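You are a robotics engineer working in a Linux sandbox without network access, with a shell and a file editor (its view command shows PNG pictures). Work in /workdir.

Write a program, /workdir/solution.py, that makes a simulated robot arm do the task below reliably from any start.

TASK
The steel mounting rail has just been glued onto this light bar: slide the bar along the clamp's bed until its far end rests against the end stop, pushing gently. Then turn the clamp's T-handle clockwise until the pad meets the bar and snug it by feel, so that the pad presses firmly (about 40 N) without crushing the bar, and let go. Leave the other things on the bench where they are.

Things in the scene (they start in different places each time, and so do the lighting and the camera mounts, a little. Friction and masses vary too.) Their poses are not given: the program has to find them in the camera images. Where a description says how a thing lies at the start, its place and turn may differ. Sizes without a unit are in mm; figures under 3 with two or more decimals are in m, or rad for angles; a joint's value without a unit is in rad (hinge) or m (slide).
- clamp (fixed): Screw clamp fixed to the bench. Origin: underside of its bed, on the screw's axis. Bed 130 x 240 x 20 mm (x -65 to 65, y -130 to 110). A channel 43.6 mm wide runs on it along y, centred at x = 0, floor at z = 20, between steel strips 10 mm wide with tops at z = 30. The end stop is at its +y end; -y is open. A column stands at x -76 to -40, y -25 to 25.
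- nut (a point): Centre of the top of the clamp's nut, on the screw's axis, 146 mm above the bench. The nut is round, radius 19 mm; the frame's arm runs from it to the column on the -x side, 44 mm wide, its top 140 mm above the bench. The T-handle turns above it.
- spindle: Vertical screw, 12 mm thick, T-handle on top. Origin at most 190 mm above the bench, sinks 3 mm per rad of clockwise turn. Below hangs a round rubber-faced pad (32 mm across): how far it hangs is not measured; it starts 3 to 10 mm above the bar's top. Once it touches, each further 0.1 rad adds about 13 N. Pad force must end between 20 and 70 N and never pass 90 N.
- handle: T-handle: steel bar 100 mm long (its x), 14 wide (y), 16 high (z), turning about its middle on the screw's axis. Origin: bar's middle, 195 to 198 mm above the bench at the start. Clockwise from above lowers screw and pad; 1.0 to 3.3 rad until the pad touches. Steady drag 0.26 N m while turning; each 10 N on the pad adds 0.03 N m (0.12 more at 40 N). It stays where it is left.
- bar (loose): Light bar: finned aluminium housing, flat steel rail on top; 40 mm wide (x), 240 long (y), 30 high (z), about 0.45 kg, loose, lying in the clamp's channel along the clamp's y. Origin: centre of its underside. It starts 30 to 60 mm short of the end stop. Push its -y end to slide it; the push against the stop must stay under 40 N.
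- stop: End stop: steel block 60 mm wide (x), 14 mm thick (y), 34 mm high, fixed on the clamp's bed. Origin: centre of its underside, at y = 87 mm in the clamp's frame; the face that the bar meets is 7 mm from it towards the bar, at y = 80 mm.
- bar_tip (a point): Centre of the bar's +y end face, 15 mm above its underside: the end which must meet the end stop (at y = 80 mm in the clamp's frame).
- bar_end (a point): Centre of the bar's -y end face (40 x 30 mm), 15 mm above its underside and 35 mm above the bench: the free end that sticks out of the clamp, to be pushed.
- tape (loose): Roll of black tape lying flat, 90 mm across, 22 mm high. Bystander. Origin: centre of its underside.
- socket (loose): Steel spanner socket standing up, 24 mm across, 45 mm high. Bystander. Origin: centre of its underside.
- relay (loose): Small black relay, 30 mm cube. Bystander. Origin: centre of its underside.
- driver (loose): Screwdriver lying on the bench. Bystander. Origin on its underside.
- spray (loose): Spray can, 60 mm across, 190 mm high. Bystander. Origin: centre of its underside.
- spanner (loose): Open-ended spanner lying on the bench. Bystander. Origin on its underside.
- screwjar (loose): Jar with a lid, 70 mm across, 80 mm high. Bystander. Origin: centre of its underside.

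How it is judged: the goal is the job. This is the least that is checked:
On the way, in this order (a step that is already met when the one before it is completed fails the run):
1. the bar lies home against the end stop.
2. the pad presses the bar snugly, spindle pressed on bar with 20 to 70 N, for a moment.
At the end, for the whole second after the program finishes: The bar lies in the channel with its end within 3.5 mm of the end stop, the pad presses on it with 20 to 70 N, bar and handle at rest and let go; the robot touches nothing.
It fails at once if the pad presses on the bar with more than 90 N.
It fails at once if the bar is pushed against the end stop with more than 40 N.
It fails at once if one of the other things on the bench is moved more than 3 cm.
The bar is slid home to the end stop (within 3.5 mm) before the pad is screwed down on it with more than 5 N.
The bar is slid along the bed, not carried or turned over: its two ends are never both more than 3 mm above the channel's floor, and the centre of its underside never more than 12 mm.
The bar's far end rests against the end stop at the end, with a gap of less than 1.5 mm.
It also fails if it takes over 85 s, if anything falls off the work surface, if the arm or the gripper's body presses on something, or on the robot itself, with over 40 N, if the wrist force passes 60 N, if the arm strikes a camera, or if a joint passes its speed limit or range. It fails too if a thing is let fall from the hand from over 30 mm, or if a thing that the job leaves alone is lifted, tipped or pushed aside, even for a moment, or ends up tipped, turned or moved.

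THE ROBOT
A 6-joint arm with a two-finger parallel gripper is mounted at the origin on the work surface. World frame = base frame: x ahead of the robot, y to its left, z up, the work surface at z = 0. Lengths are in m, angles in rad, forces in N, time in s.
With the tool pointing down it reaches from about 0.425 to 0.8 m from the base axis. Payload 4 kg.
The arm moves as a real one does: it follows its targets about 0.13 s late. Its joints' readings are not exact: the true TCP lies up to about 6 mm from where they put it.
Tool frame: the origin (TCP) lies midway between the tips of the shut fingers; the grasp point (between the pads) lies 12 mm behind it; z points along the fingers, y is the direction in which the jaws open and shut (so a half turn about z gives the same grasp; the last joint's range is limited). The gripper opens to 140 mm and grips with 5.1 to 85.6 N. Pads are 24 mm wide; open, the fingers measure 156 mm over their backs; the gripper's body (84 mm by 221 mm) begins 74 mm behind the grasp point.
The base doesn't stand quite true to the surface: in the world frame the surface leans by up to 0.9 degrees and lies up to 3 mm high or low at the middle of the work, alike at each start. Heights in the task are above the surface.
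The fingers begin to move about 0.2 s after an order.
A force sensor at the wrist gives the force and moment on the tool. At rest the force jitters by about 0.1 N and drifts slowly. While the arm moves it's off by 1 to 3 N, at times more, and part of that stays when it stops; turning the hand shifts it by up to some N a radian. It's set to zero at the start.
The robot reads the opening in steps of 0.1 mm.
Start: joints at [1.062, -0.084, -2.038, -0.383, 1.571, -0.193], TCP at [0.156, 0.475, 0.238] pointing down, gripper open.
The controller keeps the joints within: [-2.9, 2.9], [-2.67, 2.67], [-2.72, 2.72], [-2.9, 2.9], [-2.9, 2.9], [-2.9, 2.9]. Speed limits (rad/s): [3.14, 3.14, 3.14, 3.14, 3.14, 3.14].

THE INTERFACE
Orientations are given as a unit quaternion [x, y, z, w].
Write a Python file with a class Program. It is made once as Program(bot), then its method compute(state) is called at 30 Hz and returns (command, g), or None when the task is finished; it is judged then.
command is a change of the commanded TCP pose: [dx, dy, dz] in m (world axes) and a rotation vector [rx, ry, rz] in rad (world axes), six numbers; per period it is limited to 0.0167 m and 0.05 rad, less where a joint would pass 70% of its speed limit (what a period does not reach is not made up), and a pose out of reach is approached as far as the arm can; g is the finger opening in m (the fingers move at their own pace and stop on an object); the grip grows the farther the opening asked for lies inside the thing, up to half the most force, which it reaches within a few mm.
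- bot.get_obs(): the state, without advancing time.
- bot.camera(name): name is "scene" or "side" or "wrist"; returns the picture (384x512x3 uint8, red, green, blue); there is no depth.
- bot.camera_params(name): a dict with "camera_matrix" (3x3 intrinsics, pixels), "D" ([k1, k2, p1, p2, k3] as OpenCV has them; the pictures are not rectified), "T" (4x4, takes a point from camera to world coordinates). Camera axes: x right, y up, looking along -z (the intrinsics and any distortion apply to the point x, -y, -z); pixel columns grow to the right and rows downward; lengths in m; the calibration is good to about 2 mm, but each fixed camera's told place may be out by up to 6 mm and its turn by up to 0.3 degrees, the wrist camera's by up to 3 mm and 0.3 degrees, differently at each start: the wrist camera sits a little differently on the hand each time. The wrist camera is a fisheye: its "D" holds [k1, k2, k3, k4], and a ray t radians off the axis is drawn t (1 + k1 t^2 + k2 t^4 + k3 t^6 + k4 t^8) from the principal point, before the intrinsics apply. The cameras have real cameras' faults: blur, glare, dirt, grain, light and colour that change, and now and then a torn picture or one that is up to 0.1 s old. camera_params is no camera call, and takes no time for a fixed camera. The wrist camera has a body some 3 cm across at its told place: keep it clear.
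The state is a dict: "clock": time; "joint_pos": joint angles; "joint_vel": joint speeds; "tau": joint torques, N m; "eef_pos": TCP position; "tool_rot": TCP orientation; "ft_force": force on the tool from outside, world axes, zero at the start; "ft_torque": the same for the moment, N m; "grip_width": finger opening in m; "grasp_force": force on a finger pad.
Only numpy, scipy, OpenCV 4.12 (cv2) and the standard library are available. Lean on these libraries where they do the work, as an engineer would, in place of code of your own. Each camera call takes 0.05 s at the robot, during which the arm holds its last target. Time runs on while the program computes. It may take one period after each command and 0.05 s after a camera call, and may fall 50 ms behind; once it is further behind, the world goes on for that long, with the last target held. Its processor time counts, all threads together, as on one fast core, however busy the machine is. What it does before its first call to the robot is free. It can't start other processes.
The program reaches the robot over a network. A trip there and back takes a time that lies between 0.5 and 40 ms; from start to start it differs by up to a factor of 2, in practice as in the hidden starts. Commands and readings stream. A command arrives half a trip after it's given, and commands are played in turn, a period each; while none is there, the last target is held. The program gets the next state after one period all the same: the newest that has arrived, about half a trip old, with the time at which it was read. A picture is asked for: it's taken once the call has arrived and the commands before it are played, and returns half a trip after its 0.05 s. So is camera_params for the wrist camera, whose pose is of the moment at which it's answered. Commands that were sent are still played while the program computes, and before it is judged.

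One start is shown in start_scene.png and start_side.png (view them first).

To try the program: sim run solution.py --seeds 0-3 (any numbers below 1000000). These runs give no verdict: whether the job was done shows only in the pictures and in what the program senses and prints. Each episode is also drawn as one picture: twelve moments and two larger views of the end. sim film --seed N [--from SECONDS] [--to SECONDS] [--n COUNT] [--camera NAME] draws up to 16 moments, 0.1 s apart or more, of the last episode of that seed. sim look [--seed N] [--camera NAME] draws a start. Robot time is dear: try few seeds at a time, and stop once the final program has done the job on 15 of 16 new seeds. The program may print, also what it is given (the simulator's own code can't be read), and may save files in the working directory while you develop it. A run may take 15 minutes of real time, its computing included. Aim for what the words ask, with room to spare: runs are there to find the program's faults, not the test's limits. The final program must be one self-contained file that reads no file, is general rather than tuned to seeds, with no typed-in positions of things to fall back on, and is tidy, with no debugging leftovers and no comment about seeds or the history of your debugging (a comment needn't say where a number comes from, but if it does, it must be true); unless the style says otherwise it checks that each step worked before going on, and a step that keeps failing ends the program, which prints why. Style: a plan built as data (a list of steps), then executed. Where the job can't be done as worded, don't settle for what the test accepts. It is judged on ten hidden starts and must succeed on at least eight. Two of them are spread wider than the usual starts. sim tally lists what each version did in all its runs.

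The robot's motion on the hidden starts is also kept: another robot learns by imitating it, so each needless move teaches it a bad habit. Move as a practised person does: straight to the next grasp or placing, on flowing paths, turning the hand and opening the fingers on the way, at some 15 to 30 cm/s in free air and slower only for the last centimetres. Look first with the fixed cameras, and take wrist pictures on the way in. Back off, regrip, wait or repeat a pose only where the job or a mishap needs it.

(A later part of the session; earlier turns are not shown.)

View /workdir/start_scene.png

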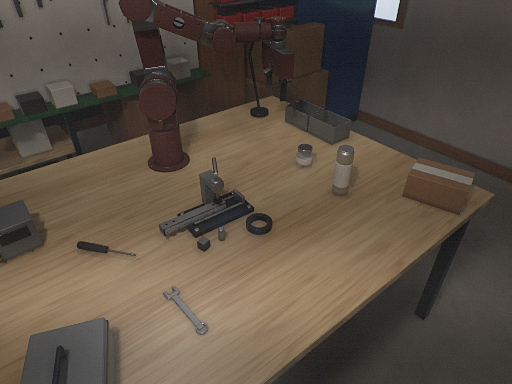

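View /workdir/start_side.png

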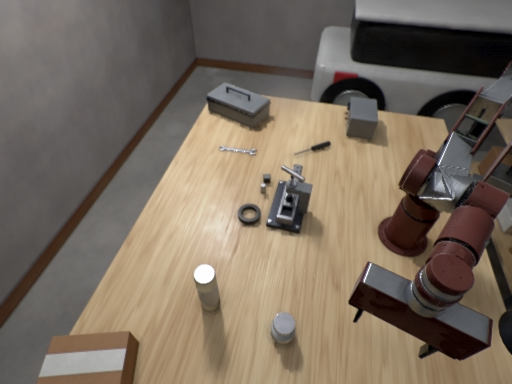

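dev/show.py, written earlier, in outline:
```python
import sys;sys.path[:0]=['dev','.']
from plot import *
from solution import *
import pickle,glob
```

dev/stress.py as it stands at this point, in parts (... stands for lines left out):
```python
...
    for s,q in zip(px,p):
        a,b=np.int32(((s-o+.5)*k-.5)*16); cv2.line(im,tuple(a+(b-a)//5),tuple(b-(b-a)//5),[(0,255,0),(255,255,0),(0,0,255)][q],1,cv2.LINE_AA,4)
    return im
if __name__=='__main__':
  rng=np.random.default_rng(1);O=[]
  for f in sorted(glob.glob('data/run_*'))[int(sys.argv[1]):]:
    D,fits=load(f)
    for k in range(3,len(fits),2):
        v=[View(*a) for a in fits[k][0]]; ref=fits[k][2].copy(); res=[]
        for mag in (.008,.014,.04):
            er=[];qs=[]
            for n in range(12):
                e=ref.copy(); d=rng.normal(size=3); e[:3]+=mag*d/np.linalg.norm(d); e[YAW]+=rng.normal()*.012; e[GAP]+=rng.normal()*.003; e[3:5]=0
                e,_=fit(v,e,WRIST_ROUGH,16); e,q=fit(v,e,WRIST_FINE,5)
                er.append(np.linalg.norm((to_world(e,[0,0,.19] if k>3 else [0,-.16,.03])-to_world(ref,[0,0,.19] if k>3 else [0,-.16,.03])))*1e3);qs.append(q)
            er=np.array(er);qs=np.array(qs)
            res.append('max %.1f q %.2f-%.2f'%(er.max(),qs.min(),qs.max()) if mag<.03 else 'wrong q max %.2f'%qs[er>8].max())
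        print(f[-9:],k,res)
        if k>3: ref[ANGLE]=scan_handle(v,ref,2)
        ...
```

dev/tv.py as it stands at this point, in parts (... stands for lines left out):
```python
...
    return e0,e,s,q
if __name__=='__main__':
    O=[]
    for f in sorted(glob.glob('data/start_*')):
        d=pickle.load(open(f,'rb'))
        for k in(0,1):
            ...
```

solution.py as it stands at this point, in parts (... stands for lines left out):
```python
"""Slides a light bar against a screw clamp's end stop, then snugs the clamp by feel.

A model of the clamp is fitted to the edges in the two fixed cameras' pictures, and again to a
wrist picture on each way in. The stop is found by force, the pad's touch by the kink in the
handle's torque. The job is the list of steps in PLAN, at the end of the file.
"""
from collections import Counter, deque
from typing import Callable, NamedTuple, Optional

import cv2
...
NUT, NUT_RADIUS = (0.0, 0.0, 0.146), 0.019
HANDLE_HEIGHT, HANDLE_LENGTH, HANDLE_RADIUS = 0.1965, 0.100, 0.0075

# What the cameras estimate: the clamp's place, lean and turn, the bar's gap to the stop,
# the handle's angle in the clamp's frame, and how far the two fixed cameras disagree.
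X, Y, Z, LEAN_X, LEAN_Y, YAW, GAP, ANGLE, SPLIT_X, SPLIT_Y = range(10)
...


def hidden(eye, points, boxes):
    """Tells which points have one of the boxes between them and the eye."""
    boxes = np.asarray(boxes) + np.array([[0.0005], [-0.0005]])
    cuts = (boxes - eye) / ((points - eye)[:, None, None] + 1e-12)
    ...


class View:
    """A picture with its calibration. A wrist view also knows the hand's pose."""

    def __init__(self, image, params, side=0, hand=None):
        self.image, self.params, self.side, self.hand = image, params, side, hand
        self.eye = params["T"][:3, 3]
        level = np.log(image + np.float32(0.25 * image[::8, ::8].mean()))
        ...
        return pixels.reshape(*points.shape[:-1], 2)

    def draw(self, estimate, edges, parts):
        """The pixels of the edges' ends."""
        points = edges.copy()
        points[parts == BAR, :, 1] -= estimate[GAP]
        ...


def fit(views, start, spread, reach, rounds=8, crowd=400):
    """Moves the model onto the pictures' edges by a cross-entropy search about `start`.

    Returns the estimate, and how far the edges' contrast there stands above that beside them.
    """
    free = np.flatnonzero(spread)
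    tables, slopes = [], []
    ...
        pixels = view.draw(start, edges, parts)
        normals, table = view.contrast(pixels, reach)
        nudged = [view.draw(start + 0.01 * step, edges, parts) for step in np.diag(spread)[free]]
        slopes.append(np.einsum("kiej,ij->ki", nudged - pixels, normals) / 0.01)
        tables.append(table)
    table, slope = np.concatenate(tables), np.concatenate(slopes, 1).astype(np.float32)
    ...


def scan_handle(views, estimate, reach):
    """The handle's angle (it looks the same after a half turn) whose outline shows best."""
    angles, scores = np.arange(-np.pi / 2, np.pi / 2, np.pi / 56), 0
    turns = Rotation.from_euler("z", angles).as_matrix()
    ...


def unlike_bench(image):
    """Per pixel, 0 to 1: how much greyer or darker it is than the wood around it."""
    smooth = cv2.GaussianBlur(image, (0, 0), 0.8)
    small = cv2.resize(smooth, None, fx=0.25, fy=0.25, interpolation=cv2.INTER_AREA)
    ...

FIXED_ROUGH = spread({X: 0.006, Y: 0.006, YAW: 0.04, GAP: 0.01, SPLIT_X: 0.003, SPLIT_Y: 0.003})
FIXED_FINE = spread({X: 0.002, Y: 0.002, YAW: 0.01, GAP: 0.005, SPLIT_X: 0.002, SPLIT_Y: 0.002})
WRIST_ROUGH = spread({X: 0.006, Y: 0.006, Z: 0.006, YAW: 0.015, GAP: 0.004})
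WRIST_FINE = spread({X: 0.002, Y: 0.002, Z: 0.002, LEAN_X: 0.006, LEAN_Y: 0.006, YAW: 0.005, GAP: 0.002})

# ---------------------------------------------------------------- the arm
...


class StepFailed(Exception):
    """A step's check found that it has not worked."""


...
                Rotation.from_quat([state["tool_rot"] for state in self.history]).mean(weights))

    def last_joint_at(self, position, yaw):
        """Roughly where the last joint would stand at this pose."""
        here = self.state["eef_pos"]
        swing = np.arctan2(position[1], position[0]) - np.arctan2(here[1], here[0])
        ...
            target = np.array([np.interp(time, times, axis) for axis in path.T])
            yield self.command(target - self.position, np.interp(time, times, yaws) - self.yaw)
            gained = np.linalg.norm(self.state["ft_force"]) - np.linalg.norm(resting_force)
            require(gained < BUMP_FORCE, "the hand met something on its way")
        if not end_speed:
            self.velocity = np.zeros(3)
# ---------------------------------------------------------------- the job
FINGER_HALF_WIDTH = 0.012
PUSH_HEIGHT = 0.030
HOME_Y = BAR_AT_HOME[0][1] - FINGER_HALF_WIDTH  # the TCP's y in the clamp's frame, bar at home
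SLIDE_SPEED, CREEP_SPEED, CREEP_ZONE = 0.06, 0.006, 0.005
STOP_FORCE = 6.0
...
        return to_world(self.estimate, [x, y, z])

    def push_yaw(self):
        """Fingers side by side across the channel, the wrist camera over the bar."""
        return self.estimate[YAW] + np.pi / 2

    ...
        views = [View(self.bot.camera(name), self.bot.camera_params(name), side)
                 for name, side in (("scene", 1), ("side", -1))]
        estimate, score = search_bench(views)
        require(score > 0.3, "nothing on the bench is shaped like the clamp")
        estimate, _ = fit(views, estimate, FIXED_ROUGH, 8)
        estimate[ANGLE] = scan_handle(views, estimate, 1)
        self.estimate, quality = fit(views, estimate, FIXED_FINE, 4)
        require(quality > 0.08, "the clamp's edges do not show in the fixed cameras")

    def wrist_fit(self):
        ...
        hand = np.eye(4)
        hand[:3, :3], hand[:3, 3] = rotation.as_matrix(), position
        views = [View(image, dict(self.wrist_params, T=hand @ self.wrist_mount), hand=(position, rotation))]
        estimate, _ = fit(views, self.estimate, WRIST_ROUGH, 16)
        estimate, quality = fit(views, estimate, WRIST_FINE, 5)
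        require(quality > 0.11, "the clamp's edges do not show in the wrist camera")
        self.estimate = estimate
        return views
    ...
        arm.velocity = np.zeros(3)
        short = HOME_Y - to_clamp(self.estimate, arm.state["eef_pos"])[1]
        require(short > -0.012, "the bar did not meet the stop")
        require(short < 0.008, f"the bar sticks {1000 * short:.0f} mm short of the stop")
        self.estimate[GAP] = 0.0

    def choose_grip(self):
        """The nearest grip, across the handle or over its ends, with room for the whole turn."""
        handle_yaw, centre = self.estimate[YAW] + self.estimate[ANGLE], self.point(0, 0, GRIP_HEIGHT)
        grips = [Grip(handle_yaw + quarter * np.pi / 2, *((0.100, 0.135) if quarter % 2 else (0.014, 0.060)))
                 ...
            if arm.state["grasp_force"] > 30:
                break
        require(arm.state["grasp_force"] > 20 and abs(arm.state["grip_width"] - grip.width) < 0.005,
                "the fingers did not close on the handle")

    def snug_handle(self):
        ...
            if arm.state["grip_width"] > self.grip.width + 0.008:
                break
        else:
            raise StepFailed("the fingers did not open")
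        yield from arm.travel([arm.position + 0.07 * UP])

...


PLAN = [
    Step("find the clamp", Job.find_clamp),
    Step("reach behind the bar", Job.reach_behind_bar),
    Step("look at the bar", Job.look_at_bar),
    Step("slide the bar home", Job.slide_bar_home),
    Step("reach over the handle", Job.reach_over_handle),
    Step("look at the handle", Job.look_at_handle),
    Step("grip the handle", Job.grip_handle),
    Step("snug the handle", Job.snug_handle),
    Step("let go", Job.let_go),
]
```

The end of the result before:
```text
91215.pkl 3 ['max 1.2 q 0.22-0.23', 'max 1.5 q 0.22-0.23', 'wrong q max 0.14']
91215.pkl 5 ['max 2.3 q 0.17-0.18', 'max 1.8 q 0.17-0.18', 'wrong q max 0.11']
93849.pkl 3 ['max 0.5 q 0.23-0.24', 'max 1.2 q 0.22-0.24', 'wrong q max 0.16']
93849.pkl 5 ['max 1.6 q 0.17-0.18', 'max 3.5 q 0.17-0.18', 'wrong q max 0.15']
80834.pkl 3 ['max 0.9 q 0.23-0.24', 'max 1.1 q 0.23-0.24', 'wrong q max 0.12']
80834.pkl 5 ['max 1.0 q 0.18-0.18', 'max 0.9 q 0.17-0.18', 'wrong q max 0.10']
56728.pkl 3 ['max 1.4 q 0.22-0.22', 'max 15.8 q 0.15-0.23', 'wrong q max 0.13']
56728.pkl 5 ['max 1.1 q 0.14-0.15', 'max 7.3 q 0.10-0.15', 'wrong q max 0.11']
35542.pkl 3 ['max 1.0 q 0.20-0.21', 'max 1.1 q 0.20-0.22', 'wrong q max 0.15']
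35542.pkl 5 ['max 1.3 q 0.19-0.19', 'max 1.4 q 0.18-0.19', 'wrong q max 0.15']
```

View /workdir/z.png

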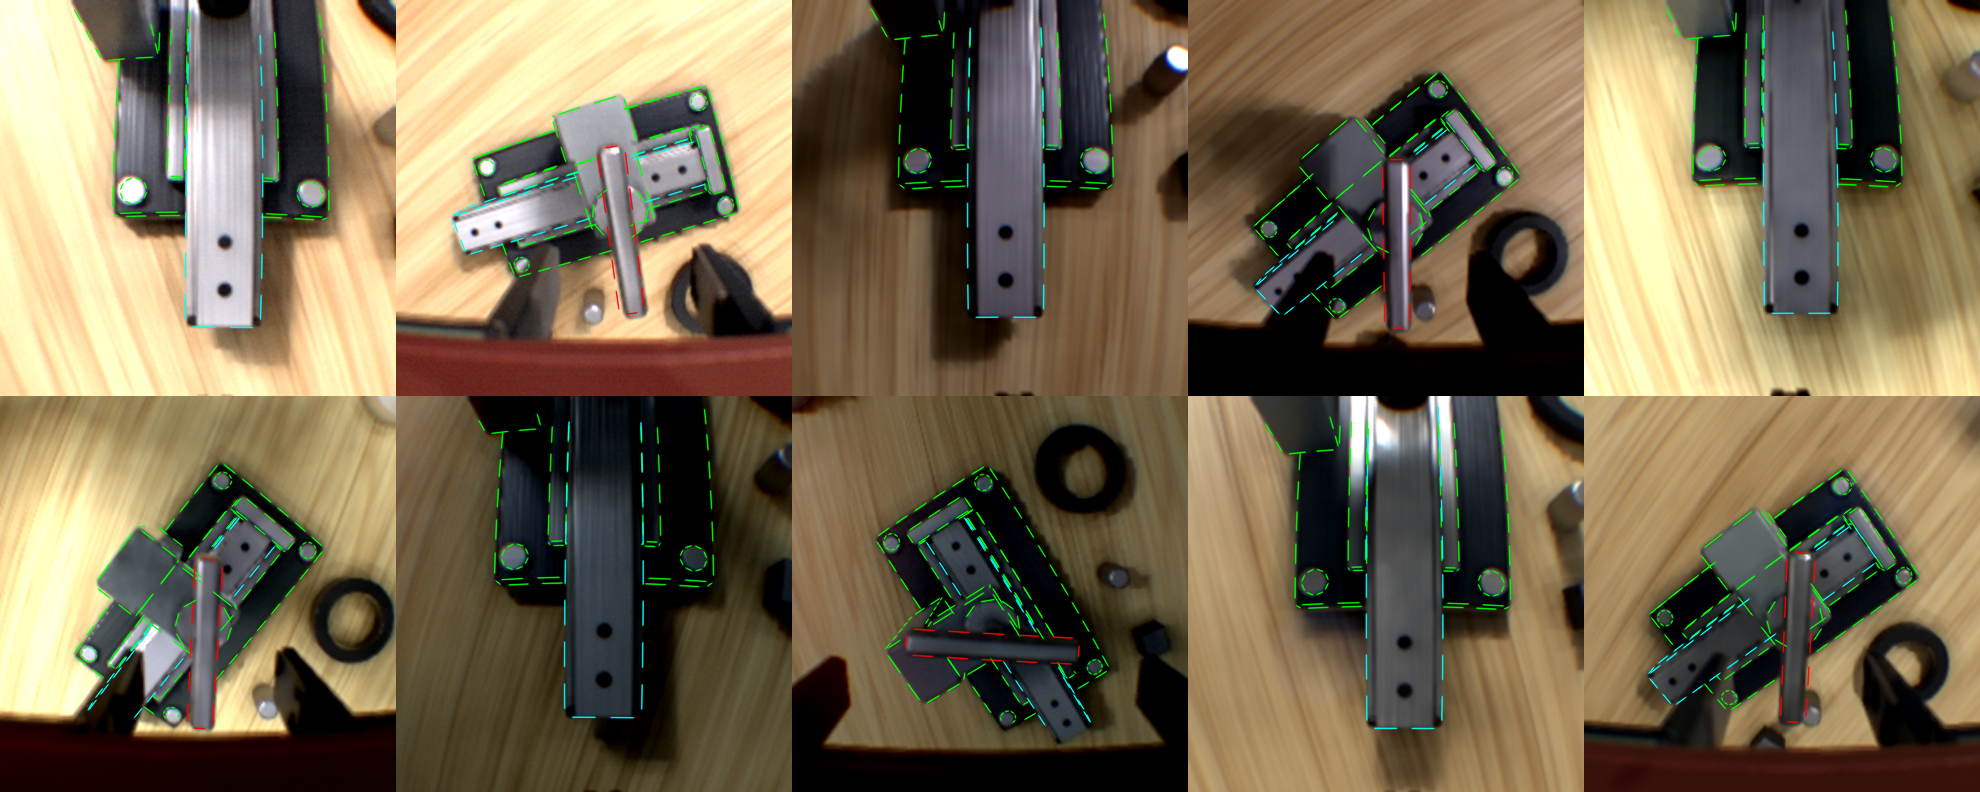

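```bash
cd /workdir; cat > solution.py <<'E'
"""Slides a light bar against a screw clamp's end stop, then snugs the clamp by feel.

A model of the clamp is fitted to the edges in the two fixed cameras' pictures, and again to a
wrist picture on each way in. The stop is found by force, the pad's touch by the kink in the
handle's torque. The job is the list of steps in PLAN, near the end of the file.
"""
from collections import Counter, deque
from typing import Callable, NamedTuple, Optional

import cv2
import numpy as np
from scipy.interpolate import BSpline
from scipy.ndimage import gaussian_filter1d
from scipy.spatial.transform import Rotation

cv2.setNumThreads(1)

# ------------------------------------------------------------------ the clamp's shape
# Boxes are (low corner, high corner) in the clamp's frame, in metres.
BED = (-0.065, -0.130, 0.0), (0.065, 0.110, 0.020)
STRIPS = [((x, -0.110, 0.020), (x + 0.010, 0.080, 0.030)) for x in (-0.0318, 0.0218)]
STOP = (-0.030, 0.080, 0.020), (0.030, 0.094, 0.054)
COLUMN = (-0.076, -0.025, 0.020), (-0.040, 0.025, 0.140)
FRAME_ARM = (-0.040, -0.022, 0.112), (0.012, 0.022, 0.140)
CLAMP_BOXES = [BED, *STRIPS, STOP, COLUMN, FRAME_ARM]
BAR_AT_HOME = (-0.020, -0.160, 0.020), (0.020, 0.080, 0.050)
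BOLTS, BOLT_RADIUS = [(x, y, 0.024) for x in (-0.052, 0.052) for y in (-0.117, 0.097)], 0.008
NUT, NUT_RADIUS = (0.0, 0.0, 0.146), 0.019
HANDLE_HEIGHT, HANDLE_LENGTH, HANDLE_WIDTH = 0.1965, 0.100, 0.014
HAND_BODY = (-0.045, -0.115, -0.200), (0.045, 0.115, -0.132)  # in the tool's frame

# An estimate holds the clamp's place, lean and turn, the bar's gap to the stop, the handle's
# angle in the clamp's frame, and how far each fixed camera's view lies off the common one.
X, Y, Z, LEAN_X, LEAN_Y, YAW, GAP, ANGLE, SPLIT_X, SPLIT_Y = ENTRIES = range(10)
CLAMP, BAR, HANDLE = range(3)


def turn_z(angle):
    return Rotation.from_euler("z", angle)


def clamp_rotation(estimate):
    return Rotation.from_euler("zyx", estimate[[YAW, LEAN_Y, LEAN_X]])


def to_world(estimate, points):
    return clamp_rotation(estimate).apply(points) + estimate[:3]


def to_clamp(estimate, points):
    return clamp_rotation(estimate).apply(points - estimate[:3], inverse=True)


def split_line(a, b, piece=0.022):
    points = np.linspace(a, b, max(1, round(np.linalg.norm(b - a) / piece)) + 1)
    return np.stack([points[:-1], points[1:]], 1)


def box_edges(box):
    corners = np.array(np.meshgrid(*np.transpose(box))).reshape(3, -1).T
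    return np.concatenate([split_line(a, b) for i, a in enumerate(corners)
                           for b in corners[:i] if np.sum(a != b) == 1])


def circle_edges(centre, radius):
    angles = np.linspace(0, 2 * np.pi, 9)
    points = centre + 1.04 * radius * np.c_[np.cos(angles), np.sin(angles), 0 * angles]
    return np.stack([points[:-1], points[1:]], 1)


def handle_outline(eye):
    """The rounded handle's outline, seen from an eye that is given in the handle's frame."""
    centre, along = np.array([0, 0, HANDLE_HEIGHT]), np.array([HANDLE_LENGTH / 2, 0, 0])
    across = np.cross(along, eye - centre)
    across *= 0.53 * HANDLE_WIDTH / np.linalg.norm(across)
    sides = [split_line(-along + sign * across, along + sign * across) for sign in (-1, 1)]
    ends = [[(sign * along - 0.7 * across, sign * along + 0.7 * across)] for sign in (-1, 1)]
    return centre + np.concatenate(sides + ends)


def hidden(eye, points, boxes):
    """Tells which points have one of the boxes between them and the eye."""
    boxes = np.asarray(boxes) + np.array([[0.0005], [-0.0005]])
    cuts = (boxes - eye) / ((points - eye)[:, None, None] + 1e-12)
    enter, leave = cuts.min(2).max(2), cuts.max(2).min(2)
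    return ((enter < leave) & (enter < 1) & (leave > 0)).any(1)


CLAMP_EDGES = np.concatenate([box_edges(box) for box in CLAMP_BOXES]
                             + [circle_edges(bolt, BOLT_RADIUS) for bolt in BOLTS]
                             + [circle_edges(NUT, NUT_RADIUS)])
BAR_EDGES = box_edges(BAR_AT_HOME)
HANDLE_BOX = np.outer([-0.5, 0.5], [HANDLE_LENGTH, HANDLE_WIDTH, HANDLE_WIDTH]) + [0, 0, HANDLE_HEIGHT]


# ------------------------------------------------------------------ seeing
class View:
    """A picture with its calibration.

    A fixed camera has a `side` (+1 or -1) of the split; the wrist camera has the `hand`'s pose.
    """

    def __init__(self, image, params, side=0, hand=None):
        self.image, self.params, self.side, self.hand = image, params, side, hand
        self.eye = params["T"][:3, 3]
        level = np.log(image + np.float32(1 + 0.25 * image[::8, ::8].mean()))
        self.level = cv2.GaussianBlur(level, (0, 0), 0.6)

    def project(self, points):
        rays = (points.reshape(-1, 1, 3) - self.eye) @ self.params["T"][:3, :3] * [1, -1, -1]
        lens = cv2 if self.hand is None else cv2.fisheye
        pixels, _ = lens.projectPoints(rays, np.zeros(3), np.zeros(3),
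                                       self.params["camera_matrix"], self.params["D"])
        return pixels.reshape(*points.shape[:-1], 2)

    def draw(self, estimate, edges, parts):
        """The pixels of the edges' ends."""
        points = edges.copy()
        points[parts == BAR, :, 1] -= estimate[GAP]
        points[parts == HANDLE] = points[parts == HANDLE] @ turn_z(estimate[ANGLE]).as_matrix().T
        points = to_world(estimate, points.reshape(-1, 3))
        points[:, :2] += self.side * estimate[[SPLIT_X, SPLIT_Y]]
        return self.project(points.reshape(-1, 2, 3))

    def visible_edges(self, estimate):
        """The model's edges that this camera can see, and the part that each belongs to."""
        eye, slid = to_clamp(estimate, self.eye), np.array([0, estimate[GAP], 0])
        to_handle = turn_z(-estimate[ANGLE]).apply
        middles = np.concatenate([CLAMP_EDGES, BAR_EDGES - slid]).mean(1)
        covered = hidden(eye, middles, CLAMP_BOXES + [BAR_AT_HOME - slid])
        covered |= hidden(to_handle(eye), to_handle(middles), [HANDLE_BOX])
        if self.hand is not None:
            in_hand = (np.vstack([self.eye, to_world(estimate, middles)]) - self.hand[:3, 3]) @ self.hand[:3, :3]
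            covered |= hidden(in_hand[0], in_hand[1:], [HAND_BODY])
        outline = handle_outline(to_handle(eye))
        edges = np.concatenate([CLAMP_EDGES, BAR_EDGES, outline])
        parts = np.repeat([CLAMP, BAR, HANDLE], [len(CLAMP_EDGES), len(BAR_EDGES), len(outline)])
        pixels = self.draw(estimate, edges, parts)
        keep = ((pixels > 2) & (pixels < np.array(self.image.shape[1::-1]) - 3)).all((1, 2))
        keep &= np.linalg.norm(pixels[:, 1] - pixels[:, 0], axis=1) > 2
        keep[:len(covered)] &= ~covered
        return edges[keep], parts[keep]

    def contrast(self, pixels, reach):
        """Each edge's normal, and the contrast (0 to 1) at half-pixel steps along that normal."""
        along = pixels[:, 1] - pixels[:, 0]
        normals = along[:, ::-1] * [1, -1] / np.linalg.norm(along, axis=1, keepdims=True)
        steps = np.arange(-2 * reach - 1, 2 * reach + 2) / 2
        spots = pixels[:, :1] + np.linspace(0.1, 0.9, 5)[:, None] * along[:, None]
        grid = spots[:, :, None] + steps[:, None] * normals[:, None, None]
        levels = cv2.remap(self.level, grid.reshape(-1, len(steps), 2).astype(np.float32), None,
                           cv2.INTER_LINEAR, borderMode=cv2.BORDER_REPLICATE)
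        levels = levels.reshape(len(pixels), 5, -1, 3).mean(1)
        change = levels[:, 2:] - levels[:, :-2]
        grey = change.mean(2, keepdims=True)
        strength = np.linalg.norm(grey + 2 * (change - grey), axis=2)
        return normals, strength / (strength + 0.25)


class Search(NamedTuple):
    spread: dict  # how far each entry of the estimate may be out; the others are held
    reach: int    # pixels to either side of an edge
    crowd: int    # trials per round


FIXED_ROUGH = Search({X: 0.006, Y: 0.006, YAW: 0.04, GAP: 0.01, SPLIT_X: 0.004, SPLIT_Y: 0.004}, 8, 1000)
FIXED_FINE = Search({X: 0.002, Y: 0.002, YAW: 0.01, GAP: 0.005, SPLIT_X: 0.002, SPLIT_Y: 0.002}, 4, 400)
WRIST_ROUGH = Search({X: 0.009, Y: 0.009, Z: 0.007, YAW: 0.015, GAP: 0.004}, 22, 1200)
WRIST_FINE = Search({X: 0.002, Y: 0.002, Z: 0.002, LEAN_X: 0.006, LEAN_Y: 0.006, YAW: 0.006, GAP: 0.002}, 6, 400)


def fit(views, start, search):
    """Moves the model onto the pictures' edges by a cross-entropy search about `start`.

    Returns the estimate and its quality, which is 1 if every edge lies on its best contrast.
    """
    free, spread, reach = list(search.spread), np.array(list(search.spread.values())), search.reach
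    tables, slopes = [], []
    for view in views:
        edges, parts = view.visible_edges(start)
        pixels = view.draw(start, edges, parts)
        normals, table = view.contrast(pixels, reach)
        nudges = 0.01 * spread[:, None] * np.eye(len(ENTRIES))[free]
        nudged = [view.draw(start + nudge, edges, parts) for nudge in nudges]
        slopes.append(np.einsum("kiej,ij->ki", nudged - pixels, normals) / 0.01)
        tables.append(table - table.mean(1, keepdims=True))
    table, slope = np.concatenate(tables), np.concatenate(slopes, 1).astype(np.float32)
    rows = np.arange(len(table)) * table.shape[1]
    random = np.random.default_rng(0)
    mean, covariance = np.zeros(len(free)), np.eye(len(free))
    for blur in np.geomspace(reach / 4, 0.5, 9):
        trials = random.multivariate_normal(mean, covariance, search.crowd, method="cholesky").astype(np.float32)
        columns = np.clip(trials @ slope + (2 * reach + 0.5), 0, 4 * reach).astype(int)
        scores = gaussian_filter1d(table, blur).take(rows + columns).sum(1)
        best = np.argsort(0.15 * (trials ** 2).sum(1) - scores)[:40]
        mean, covariance = trials[best].mean(0), 0.15 * covariance + np.cov(trials[best].T)
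    estimate = start.copy()
    estimate[free] += mean * spread
    return estimate, scores[best[0]] / (table.max(1).sum() + 1e-9)


def scan_handle(views, estimate, reach):
    """The handle's angle (it looks the same after a half turn) whose outline shows best."""
    angles, scores = np.arange(-np.pi / 2, np.pi / 2, np.pi / 56), 0
    for view in views:
        eye = to_clamp(estimate, view.eye)
        edges = np.concatenate([handle_outline(eye @ turn) @ turn.T for turn in turn_z(angles).as_matrix()])
        _, table = view.contrast(view.draw(estimate, edges, np.full(len(edges), CLAMP)), reach)
        scores = scores + table.max(1).reshape(len(angles), -1).mean(1)
    return angles[np.argmax(scores)]


def unlike_bench(image):
    """Per pixel, 0 to 1: how much greyer or darker it is than the wood around it."""
    smooth = cv2.GaussianBlur(image, (0, 0), 0.8)
    small = cv2.resize(smooth, None, fx=0.25, fy=0.25, interpolation=cv2.INTER_AREA)
    bench = np.log(cv2.resize(cv2.medianBlur(small, 31), image.shape[1::-1]) + np.float32(8))
    red, green, blue = cv2.split(np.log(smooth + np.float32(8)) - bench)
    greyer = (blue - red) / np.maximum(bench[..., 0] - bench[..., 2], 0.2)
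    darker = -(red + green + blue) / 3
    return np.clip(np.maximum(greyer - 0.2, darker - 0.4) / 0.4, 0, 1)


def search_bench(views):
    """Finds the clamp roughly: its bed, the bar and its arm must stand out in both pictures.

    Covers the bench ahead of the robot, and the half turn that has the column towards it.
    """
    cell = 0.008
    xs, ys = np.arange(0.20, 0.95, cell), np.arange(-0.55, 0.55, cell)
    outlines = {0.020: (-0.065, 0.065, -0.130, 0.110),  # by height: least and most x, then y
                0.045: (-0.020, 0.020, -0.205, 0.035),
                0.125: (-0.076, 0.019, -0.022, 0.022)}
    masks, solid = [unlike_bench(view.image) for view in views], {}
    for z in outlines:
        grid = np.stack(np.meshgrid(xs, ys, z), -1)[:, :, 0]
        solid[z] = np.min([cv2.remap(mask, view.project(grid).astype(np.float32), None, cv2.INTER_LINEAR)
                           for mask, view in zip(masks, views)], 0)
    dx, dy = np.meshgrid(*[np.arange(-29, 30) * cell] * 2)
    found = []
    for yaw in np.arange(-np.pi / 2, np.pi / 2, 0.08):
        u, v = dx * np.cos(yaw) + dy * np.sin(yaw), dy * np.cos(yaw) - dx * np.sin(yaw)
        match = 0
        for z, (left, right, near, far) in outlines.items():
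            outside = np.max([left - u, u - right, near - v, v - far], 0)
            inner = np.clip(0.5 - outside / cell, 0, 1)
            rim = (1 - inner) * (outside < 0.025)
            match = match + cv2.filter2D(solid[z], -1, inner / inner.sum() - rim / rim.sum())
        _, score, _, (column, row) = cv2.minMaxLoc(match / len(outlines))
        found.append((score, xs[column], ys[row], yaw))
    score, *place = max(found)
    estimate = np.zeros(len(ENTRIES))
    estimate[[X, Y, YAW, GAP]] = *place, 0.045
    return estimate, score


# ------------------------------------------------------------------ moving
PERIOD = 1 / 30
START_TCP = 0.156, 0.475, 0.238  # as commanded; the first readings sag some mm below it
WRIST_LIMIT = 2.8                # of the last joint, with a margin
CRUISE, ACCELERATION, TURN_RATE = 0.28, 0.6, 1.3
BUMP_FORCE = 20.0
UP = np.array([0.0, 0.0, 1.0])


class StepFailed(Exception):
    """A step's check found that it has not worked."""


def require(condition, complaint):
    if not condition:
        raise StepFailed(complaint)


def wrap(angle):
    return (angle + np.pi) % (2 * np.pi) - np.pi


class Arm:
    """Keeps the commanded pose, tool pointing down, and the latest readings."""

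    def __init__(self, state):
        self.history = deque(maxlen=12)
        self.sense(state)
        self.position, self.yaw = np.array(START_TCP), self.sensed_yaw
        self.velocity, self.opening = np.zeros(3), 0.14

    def sense(self, state):
        self.state = state
        self.history.append(state)
        x_axis = Rotation.from_quat(state["tool_rot"]).apply([1, 0, 0])
        self.sensed_yaw = np.arctan2(x_axis[1], x_axis[0])

    def recent(self, key, count):
        return np.mean([state[key] for state in list(self.history)[-count:]], 0)

    def pose_at(self, clock):
        """The hand's sensed pose (4x4) at a recent moment."""
        clocks = [state["clock"] for state in self.history]
        weights = np.array([np.interp(clock, clocks, row) for row in np.eye(len(clocks))])
        pose = np.eye(4)
        pose[:3, :3] = Rotation.from_quat([state["tool_rot"] for state in self.history]).mean(weights).as_matrix()
        pose[:3, 3] = weights @ [state["eef_pos"] for state in self.history]
        return pose

    def yaw_lag(self):
        return wrap(self.sensed_yaw - self.yaw)

    def last_joint_at(self, position, yaw):
        """Roughly where the last joint would stand at this pose."""
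        here = self.state["eef_pos"]
        swing = np.arctan2(position[1], position[0]) - np.arctan2(here[1], here[0])
        return self.state["joint_pos"][5] + swing + self.yaw + self.yaw_lag() - yaw

    def command(self, shift=(0.0, 0.0, 0.0), turn=0.0):
        self.position = self.position + shift
        self.velocity = np.asarray(shift) / PERIOD
        self.yaw += turn
        return np.r_[shift, 0, 0, turn], self.opening

    def halt(self):
        self.velocity = np.zeros(3)

    def travel(self, points, yaw=None, speed=CRUISE, end_speed=0.0, turn_from=0.0, opening=None, open_from=0.0):
        """Flows from the present motion to the last point, on a spline drawn towards the others.

        The hand turns to `yaw` and the fingers move to `opening`, each from a given share of the
        way on. An unexpected force fails the step.
        """
        lead = [self.position + 0.12 * self.velocity] if self.velocity.any() else []
        controls = np.array([self.position, *lead, *points])
        degree = min(3, len(controls) - 1)
        knots = np.pad(np.linspace(0, 1, len(controls) - degree + 1), degree, "edge")
        path = BSpline(knots, controls, degree)(np.linspace(0, 1, 300))
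        pieces = np.linalg.norm(np.diff(path, axis=0), axis=1) + 1e-9
        way = np.r_[0, np.cumsum(pieces)]
        share = np.clip((way / way[-1] - turn_from) / (1 - turn_from), 0, 1)
        yaws = self.yaw + (0 if yaw is None else yaw - self.yaw) * share ** 2 * (3 - 2 * share)

        bend = np.linalg.norm(np.gradient(np.gradient(path, way, axis=0), way, axis=0), axis=1)
        speeds = np.minimum(np.sqrt(ACCELERATION / (bend + 1e-6)), speed)
        speeds = np.minimum(speeds, TURN_RATE / (np.abs(np.gradient(yaws, way)) + 1e-6))
        speeds[[0, -1]] = np.linalg.norm(self.velocity), end_speed
        speeds = np.sqrt(np.min(speeds ** 2 + 2 * ACCELERATION * np.abs(way - way[:, None]), 1))
        times = np.r_[0, np.cumsum(2 * pieces / (speeds[1:] + speeds[:-1]))]

        first_force = np.linalg.norm(self.recent("ft_force", 4))
        for time in np.linspace(0, times[-1], int(np.ceil(times[-1] / PERIOD)) + 1)[1:]:
            if opening is not None and np.interp(time, times, way) >= open_from * way[-1]:
                self.opening = opening
            target = np.array([np.interp(time, times, axis) for axis in path.T])
            yield self.command(target - self.position, np.interp(time, times, yaws) - self.yaw)
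            require(np.linalg.norm(self.state["ft_force"]) < first_force + BUMP_FORCE,
                    "the hand met something on its way")
        if not end_speed:
            self.halt()


# ------------------------------------------------------------------ the job
PICTURE_AGE = 0.055      # of a wrist picture, at the state that follows it
NEAR_SPEED = 0.09        # for wrist pictures and the last centimetres
OVERHEAD = 0.255         # the fingertips clear the handle and the spray can
SWING_RADIUS = 0.52      # keeps the first move well outside the arm's inner reach

PUSH_HEIGHT = 0.030
HOME_Y = BAR_AT_HOME[0][1] - 0.012  # the TCP's y in the clamp's frame, fingers on the bar at home
SLIDE_SPEED, CREEP_SPEED = 0.06, 0.012
HOME_ZONE = 0.009        # the stop must be felt this near to where it was seen
STOP_FORCE, JAM_FORCE = 5.0, 14.0

GRIP_HEIGHT = HANDLE_HEIGHT - 0.014
CLOSING_SPEED = 0.018
GIVE = 0.00025           # m/s that the hand yields per N
SCREW_LEAD = 0.003       # m per rad, and so also N m per N on the pad
SCREW_DRAG = 0.26
SCREW_RATE, SCREW_ACCELERATION = 0.8, 3.0
PAD_STIFFNESS = 130.0    # N per rad, once the pad touches
SNUG_TURN = 38.0 / PAD_STIFFNESS  # the arm settles a little farther, to about 40 N
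MOST_TURN = 3.3 + SNUG_TURN + 0.3


class Grip(NamedTuple):
    yaw: float      # of the hand
    width: float    # of the handle between the fingers
    opening: float  # on the way in


def feel_pad(angles, torques):
    """From the torque beyond the drag: the angle at which the pad touched, and its force now.

    The sensor's zero wanders as the hand turns, so it is fitted as a gently sloping line, with
    the pad's steep climb on top. Until the pad touches, that climb starts at the latest angle.
    """
    angles, torques, now = np.array(angles), np.array(torques), angles[-1]
    use = angles > max(0.06, now - 0.9)
    if use.sum() < 3:
        return now, 0.0
    angles, torques = angles[use], torques[use]
    touches = now - np.arange(0, 0.6, 0.005)
    climbs = SCREW_LEAD * PAD_STIFFNESS * np.maximum(angles[:, None] - touches, 0)
    line = np.c_[np.ones(len(angles)), angles - now]
    noise, wander = 0.012, np.array([0.03 + 0.07 * now, 0.06])
    zeros, misfits, *_ = np.linalg.lstsq(np.vstack([line, np.diag(noise / wander)]),
                                         np.pad(torques[:, None] - climbs, ((0, 2), (0, 0))))
    best = np.argmin(misfits)
    return touches[best], np.mean(torques[-3:] - line[-3:] @ zeros[:, best]) / SCREW_LEAD


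class Job:
    """The plan's actions, each with its checks. Those that move are generators of commands."""

    def __init__(self, bot, arm):
        self.bot, self.arm = bot, arm
        self.estimate = self.grip = self.resting_force = self.resting_torque = None
        self.wrist_params = bot.camera_params("wrist")
        self.wrist_mount = np.linalg.solve(arm.pose_at(arm.state["clock"]), self.wrist_params["T"])

    def point(self, x, y, z):
        return to_world(self.estimate, [x, y, z])

    def behind_bar(self, clearance, z):
        return self.point(0, HOME_Y - self.estimate[GAP] - clearance, z)

    def short_of_home(self, position):
        return HOME_Y - to_clamp(self.estimate, position)[1]

    def push_yaw(self):
        """Fingers side by side across the channel, the wrist camera over the bar."""
        return self.estimate[YAW] + np.pi / 2

    def find_clamp(self):
        views = [View(self.bot.camera(name), self.bot.camera_params(name), side)
                 for name, side in (("scene", 1), ("side", -1))]
        estimate, score = search_bench(views)
        require(score > 0.25, "nothing on the bench is shaped like the clamp")
        estimate, _ = fit(views, estimate, FIXED_ROUGH)
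        estimate[ANGLE] = scan_handle(views, estimate, 1)
        self.estimate, quality = fit(views, estimate, FIXED_FINE)
        require(quality > 0.45, "the clamp's edges do not show in the fixed cameras")

    def look(self):
        """Refits the estimate to a wrist picture, which may be taken on the move."""
        image = self.bot.camera("wrist")
        self.arm.sense(self.bot.get_obs())
        hand = self.arm.pose_at(self.arm.state["clock"] - PICTURE_AGE)
        views = [View(image, dict(self.wrist_params, T=hand @ self.wrist_mount), hand=hand)]
        estimate, _ = fit(views, self.estimate, WRIST_ROUGH)
        estimate, quality = fit(views, estimate, WRIST_FINE)
        require(quality > 0.5, "the clamp's edges do not show in the wrist camera")
        self.estimate = estimate
        return views

    def reach_behind_bar(self):
        crest = self.point(0, -0.10, OVERHEAD)
        swing = (self.arm.position + crest) / 2
        swing[:2] *= max(1, SWING_RADIUS / np.linalg.norm(swing[:2]))
        swing[2] = OVERHEAD
        descent = [self.behind_bar(0.025, z) for z in (0.22, 0.14, 0.075)]
        yield from self.arm.travel([swing, crest, *descent], self.push_yaw(), end_speed=NEAR_SPEED,
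                                   opening=0.0, open_from=0.3)

    def slide_bar_home(self):
        arm = self.arm
        yield from arm.travel([self.behind_bar(0.025, PUSH_HEIGHT), self.behind_bar(0.005, PUSH_HEIGHT)],
                              self.push_yaw(), NEAR_SPEED, SLIDE_SPEED)
        ahead = clamp_rotation(self.estimate).apply([0, 1, 0])
        pushes = [-state["ft_force"] @ ahead for state in arm.history]
        while True:
            short = self.short_of_home(arm.state["eef_pos"])
            pushes.append(-arm.state["ft_force"] @ ahead)
            stopped = pushes[-1] - np.median(pushes) > (STOP_FORCE if short < HOME_ZONE else JAM_FORCE)
            left = self.short_of_home(arm.position)
            if stopped or left < -2 * HOME_ZONE:
                break
            yield arm.command(ahead * np.clip(6 * (left - 0.003), CREEP_SPEED, SLIDE_SPEED) * PERIOD)
        arm.halt()
        self.estimate[GAP] = short if short > HOME_ZONE else 0.0
        require(stopped and short > -HOME_ZONE, "the stop was not felt where it was seen")
        require(short < HOME_ZONE, f"the bar sticks {1000 * short:.0f} mm short of the stop")

    def choose_grip(self):
        """The nearest grip, across the handle or over its ends, with room for the whole turn."""
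        handle_yaw, centre = self.estimate[YAW] + self.estimate[ANGLE], self.point(0, 0, GRIP_HEIGHT)
        ways = (HANDLE_WIDTH, 0.060), (HANDLE_LENGTH, 0.135)
        grips = [Grip(handle_yaw + quarter * np.pi / 2, *ways[quarter % 2]) for quarter in range(-5, 7)]
        roomy = [grip for grip in grips
                 if -WRIST_LIMIT < self.arm.last_joint_at(centre, grip.yaw) < WRIST_LIMIT - MOST_TURN]
        self.grip = min(roomy, key=lambda grip: abs(grip.yaw - self.arm.yaw))

    def reach_over_handle(self):
        self.choose_grip()
        rise = [self.behind_bar(0.02, PUSH_HEIGHT), self.behind_bar(0.02, 0.08), self.point(0, -0.13, 0.25)]
        descent = [self.point(0, 0, z) for z in (0.275, 0.245, 0.228)]
        yield from self.arm.travel(rise + descent, self.grip.yaw, end_speed=NEAR_SPEED, turn_from=0.25,
                                   opening=self.grip.opening, open_from=0.25)

    def look_at_handle(self):
        views = self.look()
        self.estimate[ANGLE] = scan_handle(views, self.estimate, 2)
        self.choose_grip()

    def check_bar_home(self):
        gap = self.estimate[GAP]
        require(gap < 0.003, f"the bar is seen {1000 * gap:.0f} mm short of the stop")

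    def load(self):
        """The force between the hand and the screw."""
        return self.arm.recent("ft_force", 2) - self.resting_force

    def give_way(self):
        return np.clip(GIVE * self.load(), -0.01, 0.01) * PERIOD

    def grip_handle(self):
        arm, grip = self.arm, self.grip
        if abs(grip.yaw - arm.yaw) > 0.5:
            arm.halt()
            yield from arm.travel([self.point(0, 0, 0.22)], grip.yaw, NEAR_SPEED, opening=grip.opening)
        yield from arm.travel([self.point(0, 0, GRIP_HEIGHT + 0.02), self.point(0, 0, GRIP_HEIGHT)],
                              grip.yaw, NEAR_SPEED, opening=grip.width + 0.012, open_from=0.7)
        self.resting_force, self.resting_torque = arm.recent("ft_force", 6), arm.recent("ft_torque", 6)[2]
        for _ in range(round(3 / PERIOD)):
            if arm.state["grasp_force"] > 30:
                break
            one_finger_leads = np.linalg.norm(self.load()) > 6
            arm.opening -= CLOSING_SPEED * (0.3 if one_finger_leads else 1) * PERIOD
            arm.opening = max(arm.opening, grip.width - 0.008)
            yield arm.command(self.give_way())
        require(arm.state["grasp_force"] > 20 and abs(arm.state["grip_width"] - grip.width) < 0.004,
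                "the fingers did not close on the handle")
        arm.opening = grip.width - 0.008

    def snug_handle(self):
        """Turns clockwise, never more than the snug turn past where the pad was last felt free."""
        arm = self.arm
        start, rate, angles, torques = arm.yaw, 0.0, [], []
        for _ in range(round(12 / PERIOD)):
            turned = start - arm.yaw
            angles.append(turned - arm.yaw_lag())
            torques.append(arm.state["ft_torque"][2] - self.resting_torque - SCREW_DRAG)
            touch, pad_force = feel_pad(angles, torques)
            left = touch + SNUG_TURN - turned
            if left < 0.01 and arm.yaw_lag() < 0.02:
                break
            require(arm.state["grasp_force"] > 10, "the handle slipped from the fingers")
            require(np.linalg.norm(self.load()) < 50, "the hand is binding on the screw")
            require(arm.state["joint_pos"][5] < WRIST_LIMIT - 0.1, "the wrist ran out of turn")
            rate = min(rate + SCREW_ACCELERATION * PERIOD, SCREW_RATE, 7 * max(left, 0))
            yield arm.command(self.give_way() - UP * SCREW_LEAD * rate * PERIOD, -rate * PERIOD)
        require(25 < pad_force < 65, f"the pad is felt to press with {pad_force:.0f} N")
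        print(f"The pad touched after {touch:.2f} rad and is felt to press with {pad_force:.0f} N.")

    def let_go(self):
        arm = self.arm
        arm.opening = min(self.grip.width + 0.03, 0.14)
        for _ in range(round(1.5 / PERIOD)):
            yield arm.command()
            if arm.state["grip_width"] > self.grip.width + 0.008:
                break
        require(arm.state["grasp_force"] < 2, "the fingers did not open")
        yield from arm.travel([self.point(0, 0, 0.235)])

    def back_off_bar(self):
        yield from self.arm.travel([self.behind_bar(0.025, PUSH_HEIGHT), self.behind_bar(0.025, 0.075)])

    def rise(self):
        yield from self.arm.travel([np.r_[self.arm.position[:2], max(OVERHEAD, self.arm.position[2] + 0.02)]])


class Step(NamedTuple):
    name: str
    action: Callable
    recovery: Optional[Callable] = None  # done after a failure
    resume: Optional[str] = None         # the step to go on from then; by default this one


PLAN = [
    Step("find the clamp", Job.find_clamp),
    Step("reach behind the bar", Job.reach_behind_bar, Job.rise),
    Step("look at the bar", Job.look),
    Step("slide the bar home", Job.slide_bar_home, Job.back_off_bar, "look at the bar"),
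    Step("reach over the handle", Job.reach_over_handle, Job.rise, "reach behind the bar"),
    Step("look at the handle", Job.look_at_handle),
    Step("check that the bar is home", Job.check_bar_home, Job.rise, "reach behind the bar"),
    Step("grip the handle", Job.grip_handle, Job.let_go, "look at the handle"),
    Step("snug the handle", Job.snug_handle, Job.let_go, "look at the handle"),
    Step("let go", Job.let_go),
]
MOST_TRIES = 3


class Program:
    def __init__(self, bot):
        self.arm = Arm(bot.get_obs())
        self.job = Job(bot, self.arm)
        self.commands = self.execute(PLAN)

    def compute(self, state):
        self.arm.sense(state)
        return next(self.commands, None)

    def attempt(self, action):
        """Carries out an action; returns its complaint, or None if it worked."""
        try:
            outcome = action(self.job)
            if isinstance(outcome, Generator):
                yield from outcome
        except StepFailed as failure:
            self.arm.halt()
            return str(failure)
        return None

    def execute(self, plan):
        names, failures, index = [step.name for step in plan], Counter(), 0
        while index < len(plan):
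            step = plan[index]
            complaint = yield from self.attempt(step.action)
            if complaint is None:
                index += 1
                continue
            failures[step.name] += 1
            print(f"Step '{step.name}' failed: {complaint}.")
            stuck = (yield from self.attempt(step.recovery)) if step.recovery else None
            if stuck or failures[step.name] == MOST_TRIES:
                print(f"Giving up on '{step.name}': {stuck or complaint}.")
                return
            index = names.index(step.resume or step.name)
        print("Done: the bar is home and the clamp is snug.")
E
sed -i 's/^from typing import Callable, NamedTuple, Optional/from typing import Callable, Generator, NamedTuple, Optional/' solution.py
python3 - <<'E'
s=open('dev/stress.py').read()
s=s.replace("WRIST_ROUGH,16","WRIST_ROUGH").replace("WRIST_FINE,5","WRIST_FINE").replace("v=[View(*a) for a in fits[k][0]]","v=[mk(a) for a in fits[k][0]]").replace("if __name__","""def mk(a):
    a=list(a)
    if isinstance(a[3],tuple):
        T=np.eye(4);T[:3,:3]=a[3][1].as_matrix();T[:3,3]=a[3][0];a[3]=T
    return View(*a)
if __name__""").replace("qs[er>8].max()","np.r_[0,qs[er>8]].max()").replace("(.008,.014,.04)","(.014,.02,.05)")
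open('dev/stress.py','w').write(s)
E
time python3 dev/stress.py 0
cat > dev/tf.py <<'E'
import sys;sys.path[:0]=['dev','.']
from show import *
import time
for f in sorted(glob.glob('data/start_*')):
    d=pickle.load(open(f,'rb'));t=time.time()
    v=[View(d[n][0],d[n+'_p'],s) for n,s in(('scene',1),('side',-1))]
    e,s=search_bench(v);w=e.copy();e,_=fit(v,e,FIXED_ROUGH);e[ANGLE]=scan_handle(v,e,1);e,q=fit(v,e,FIXED_FINE);t=time.time()-t
    w[:2]+=.04;w,_=fit(v,w,FIXED_ROUGH);w,qw=fit(v,w,FIXED_FINE)
    print(e,round(s,2),round(q,2),'wrong',round(qw,2),round(t,2))
for f in sorted(glob.glob('data/run_*')):
    D,_=load(f);i=np.flatnonzero(D['name']=='snug the handle');g=np.flatnonzero(D['name']=='grip the handle')
    a=wrap(D['yawc'][i]-D['yaw'][i])+D['yawc'][i[0]-1]-D['yawc'][i];M=D['ft_torque'][:,2];tq=M[i]-M[g[-16:-8]].mean()-.26
    r=np.array([feel_pad(a[:k],tq[:k]) for k in range(1,len(a)+1)]);dep=a-r[:,0]
    print('max false depth',dep[a<r[-1,0]-.05].max().round(3),'end',r[-1],dep[-1].round(3))
E
python3 dev/tf.py
```

```text
91215.pkl 3 ['max 1.1 q 0.74-0.77', 'max 1.5 q 0.74-0.76', 'wrong q max 0.67']
91215.pkl 5 ['max 1.9 q 0.65-0.66', 'max 1.9 q 0.64-0.67', 'wrong q max 0.51']
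93849.pkl 3 ['max 22.4 q 0.47-0.75', 'max 20.6 q 0.53-0.75', 'wrong q max 0.59']
93849.pkl 5 ['max 1.4 q 0.61-0.63', 'max 2.5 q 0.61-0.63', 'wrong q max 0.54']
80834.pkl 3 ['max 1.1 q 0.77-0.80', 'max 1.4 q 0.77-0.79', 'wrong q max 0.62']
80834.pkl 5 ['max 1.1 q 0.60-0.63', 'max 1.1 q 0.60-0.63', 'wrong q max 0.35']
56728.pkl 3 ['max 15.3 q 0.52-0.68', 'max 15.8 q 0.51-0.68', 'wrong q max 0.53']
56728.pkl 5 ['max 1.6 q 0.51-0.53', 'max 2.8 q 0.44-0.53', 'wrong q max 0.40']
35542.pkl 3 ['max 1.2 q 0.71-0.74', 'max 1.1 q 0.71-0.74', 'wrong q max 0.66']
35542.pkl 5 ['max 1.3 q 0.64-0.66', 'max 1.4 q 0.64-0.66', 'wrong q max 0.45']
[ 0.5264  0.0438  0.      0.      0.     -0.3362  0.0331 -0.2805 -0.0037  0.0008] 0.56 0.51 wrong 0.26 0.24
[ 0.6209  0.016   0.      0.      0.     -0.2881  0.0386 -0.6732 -0.0049 -0.0001] 0.47 0.52 wrong 0.14 0.21
[ 0.64    0.1438  0.      0.      0.      0.3202  0.0463 -0.561   0.0013 -0.001 ] 0.51 0.52 wrong 0.22 0.21
[ 0.4525  0.094   0.      0.      0.      0.0585  0.0456 -0.6732  0.0012 -0.0013] 0.6 0.49 wrong 0.19 0.21
[ 0.5188  0.1059  0.      0.      0.     -0.2976  0.0491 -0.8976 -0.0045  0.0008] 0.47 0.5 wrong 0.23 0.2
[ 0.4971  0.1482  0.      0.      0.     -0.1516  0.0459 -0.4488 -0.0002 -0.0043] 0.55 0.51 wrong 0.14 0.24
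[ 0.4364  0.2289  0.      0.      0.      0.1896  0.0437 -0.1683  0.0084 -0.0033] 0.58 0.43 wrong 0.16 0.2
[ 0.5243 -0.0104  0.      0.      0.     -0.0937  0.0415 -0.3927 -0.001  -0.0003] 0.57 0.48 wrong 0.12 0.21
[ 0.4805  0.0655  0.      0.      0.     -0.1917  0.0336 -0.1122 -0.0031  0.0014] 0.6 0.45 wrong 0.13 0.2
[ 0.5209  0.0038  0.      0.      0.      0.2014  0.0324 -0.6171 -0.0029 -0.004 ] 0.51 0.52 wrong 0.19 0.2
[ 0.514   0.1496  0.      0.      0.     -0.3393  0.0318 -0.0561 -0.0043 -0.0024] 0.56 0.47 wrong 0.32 0.2
[ 0.6316  0.1034  0.      0.      0.     -0.243   0.0561 -0.7854  0.0032 -0.0003] 0.61 0.54 wrong 0.28 0.2
max false depth 0.05 end [ 2.2168 39.1412] 0.29
max false depth 0.025 end [ 1.4131 40.9468] 0.3
max false depth 0.02 end [ 1.5966 39.4323] 0.29
max false depth 0.03 end [ 1.6318 37.3455] 0.29
max false depth 0.02 end [ 1.515  40.0212] 0.285

real	0m7.615s
user	0m20.151s
sys	0m0.148s
```

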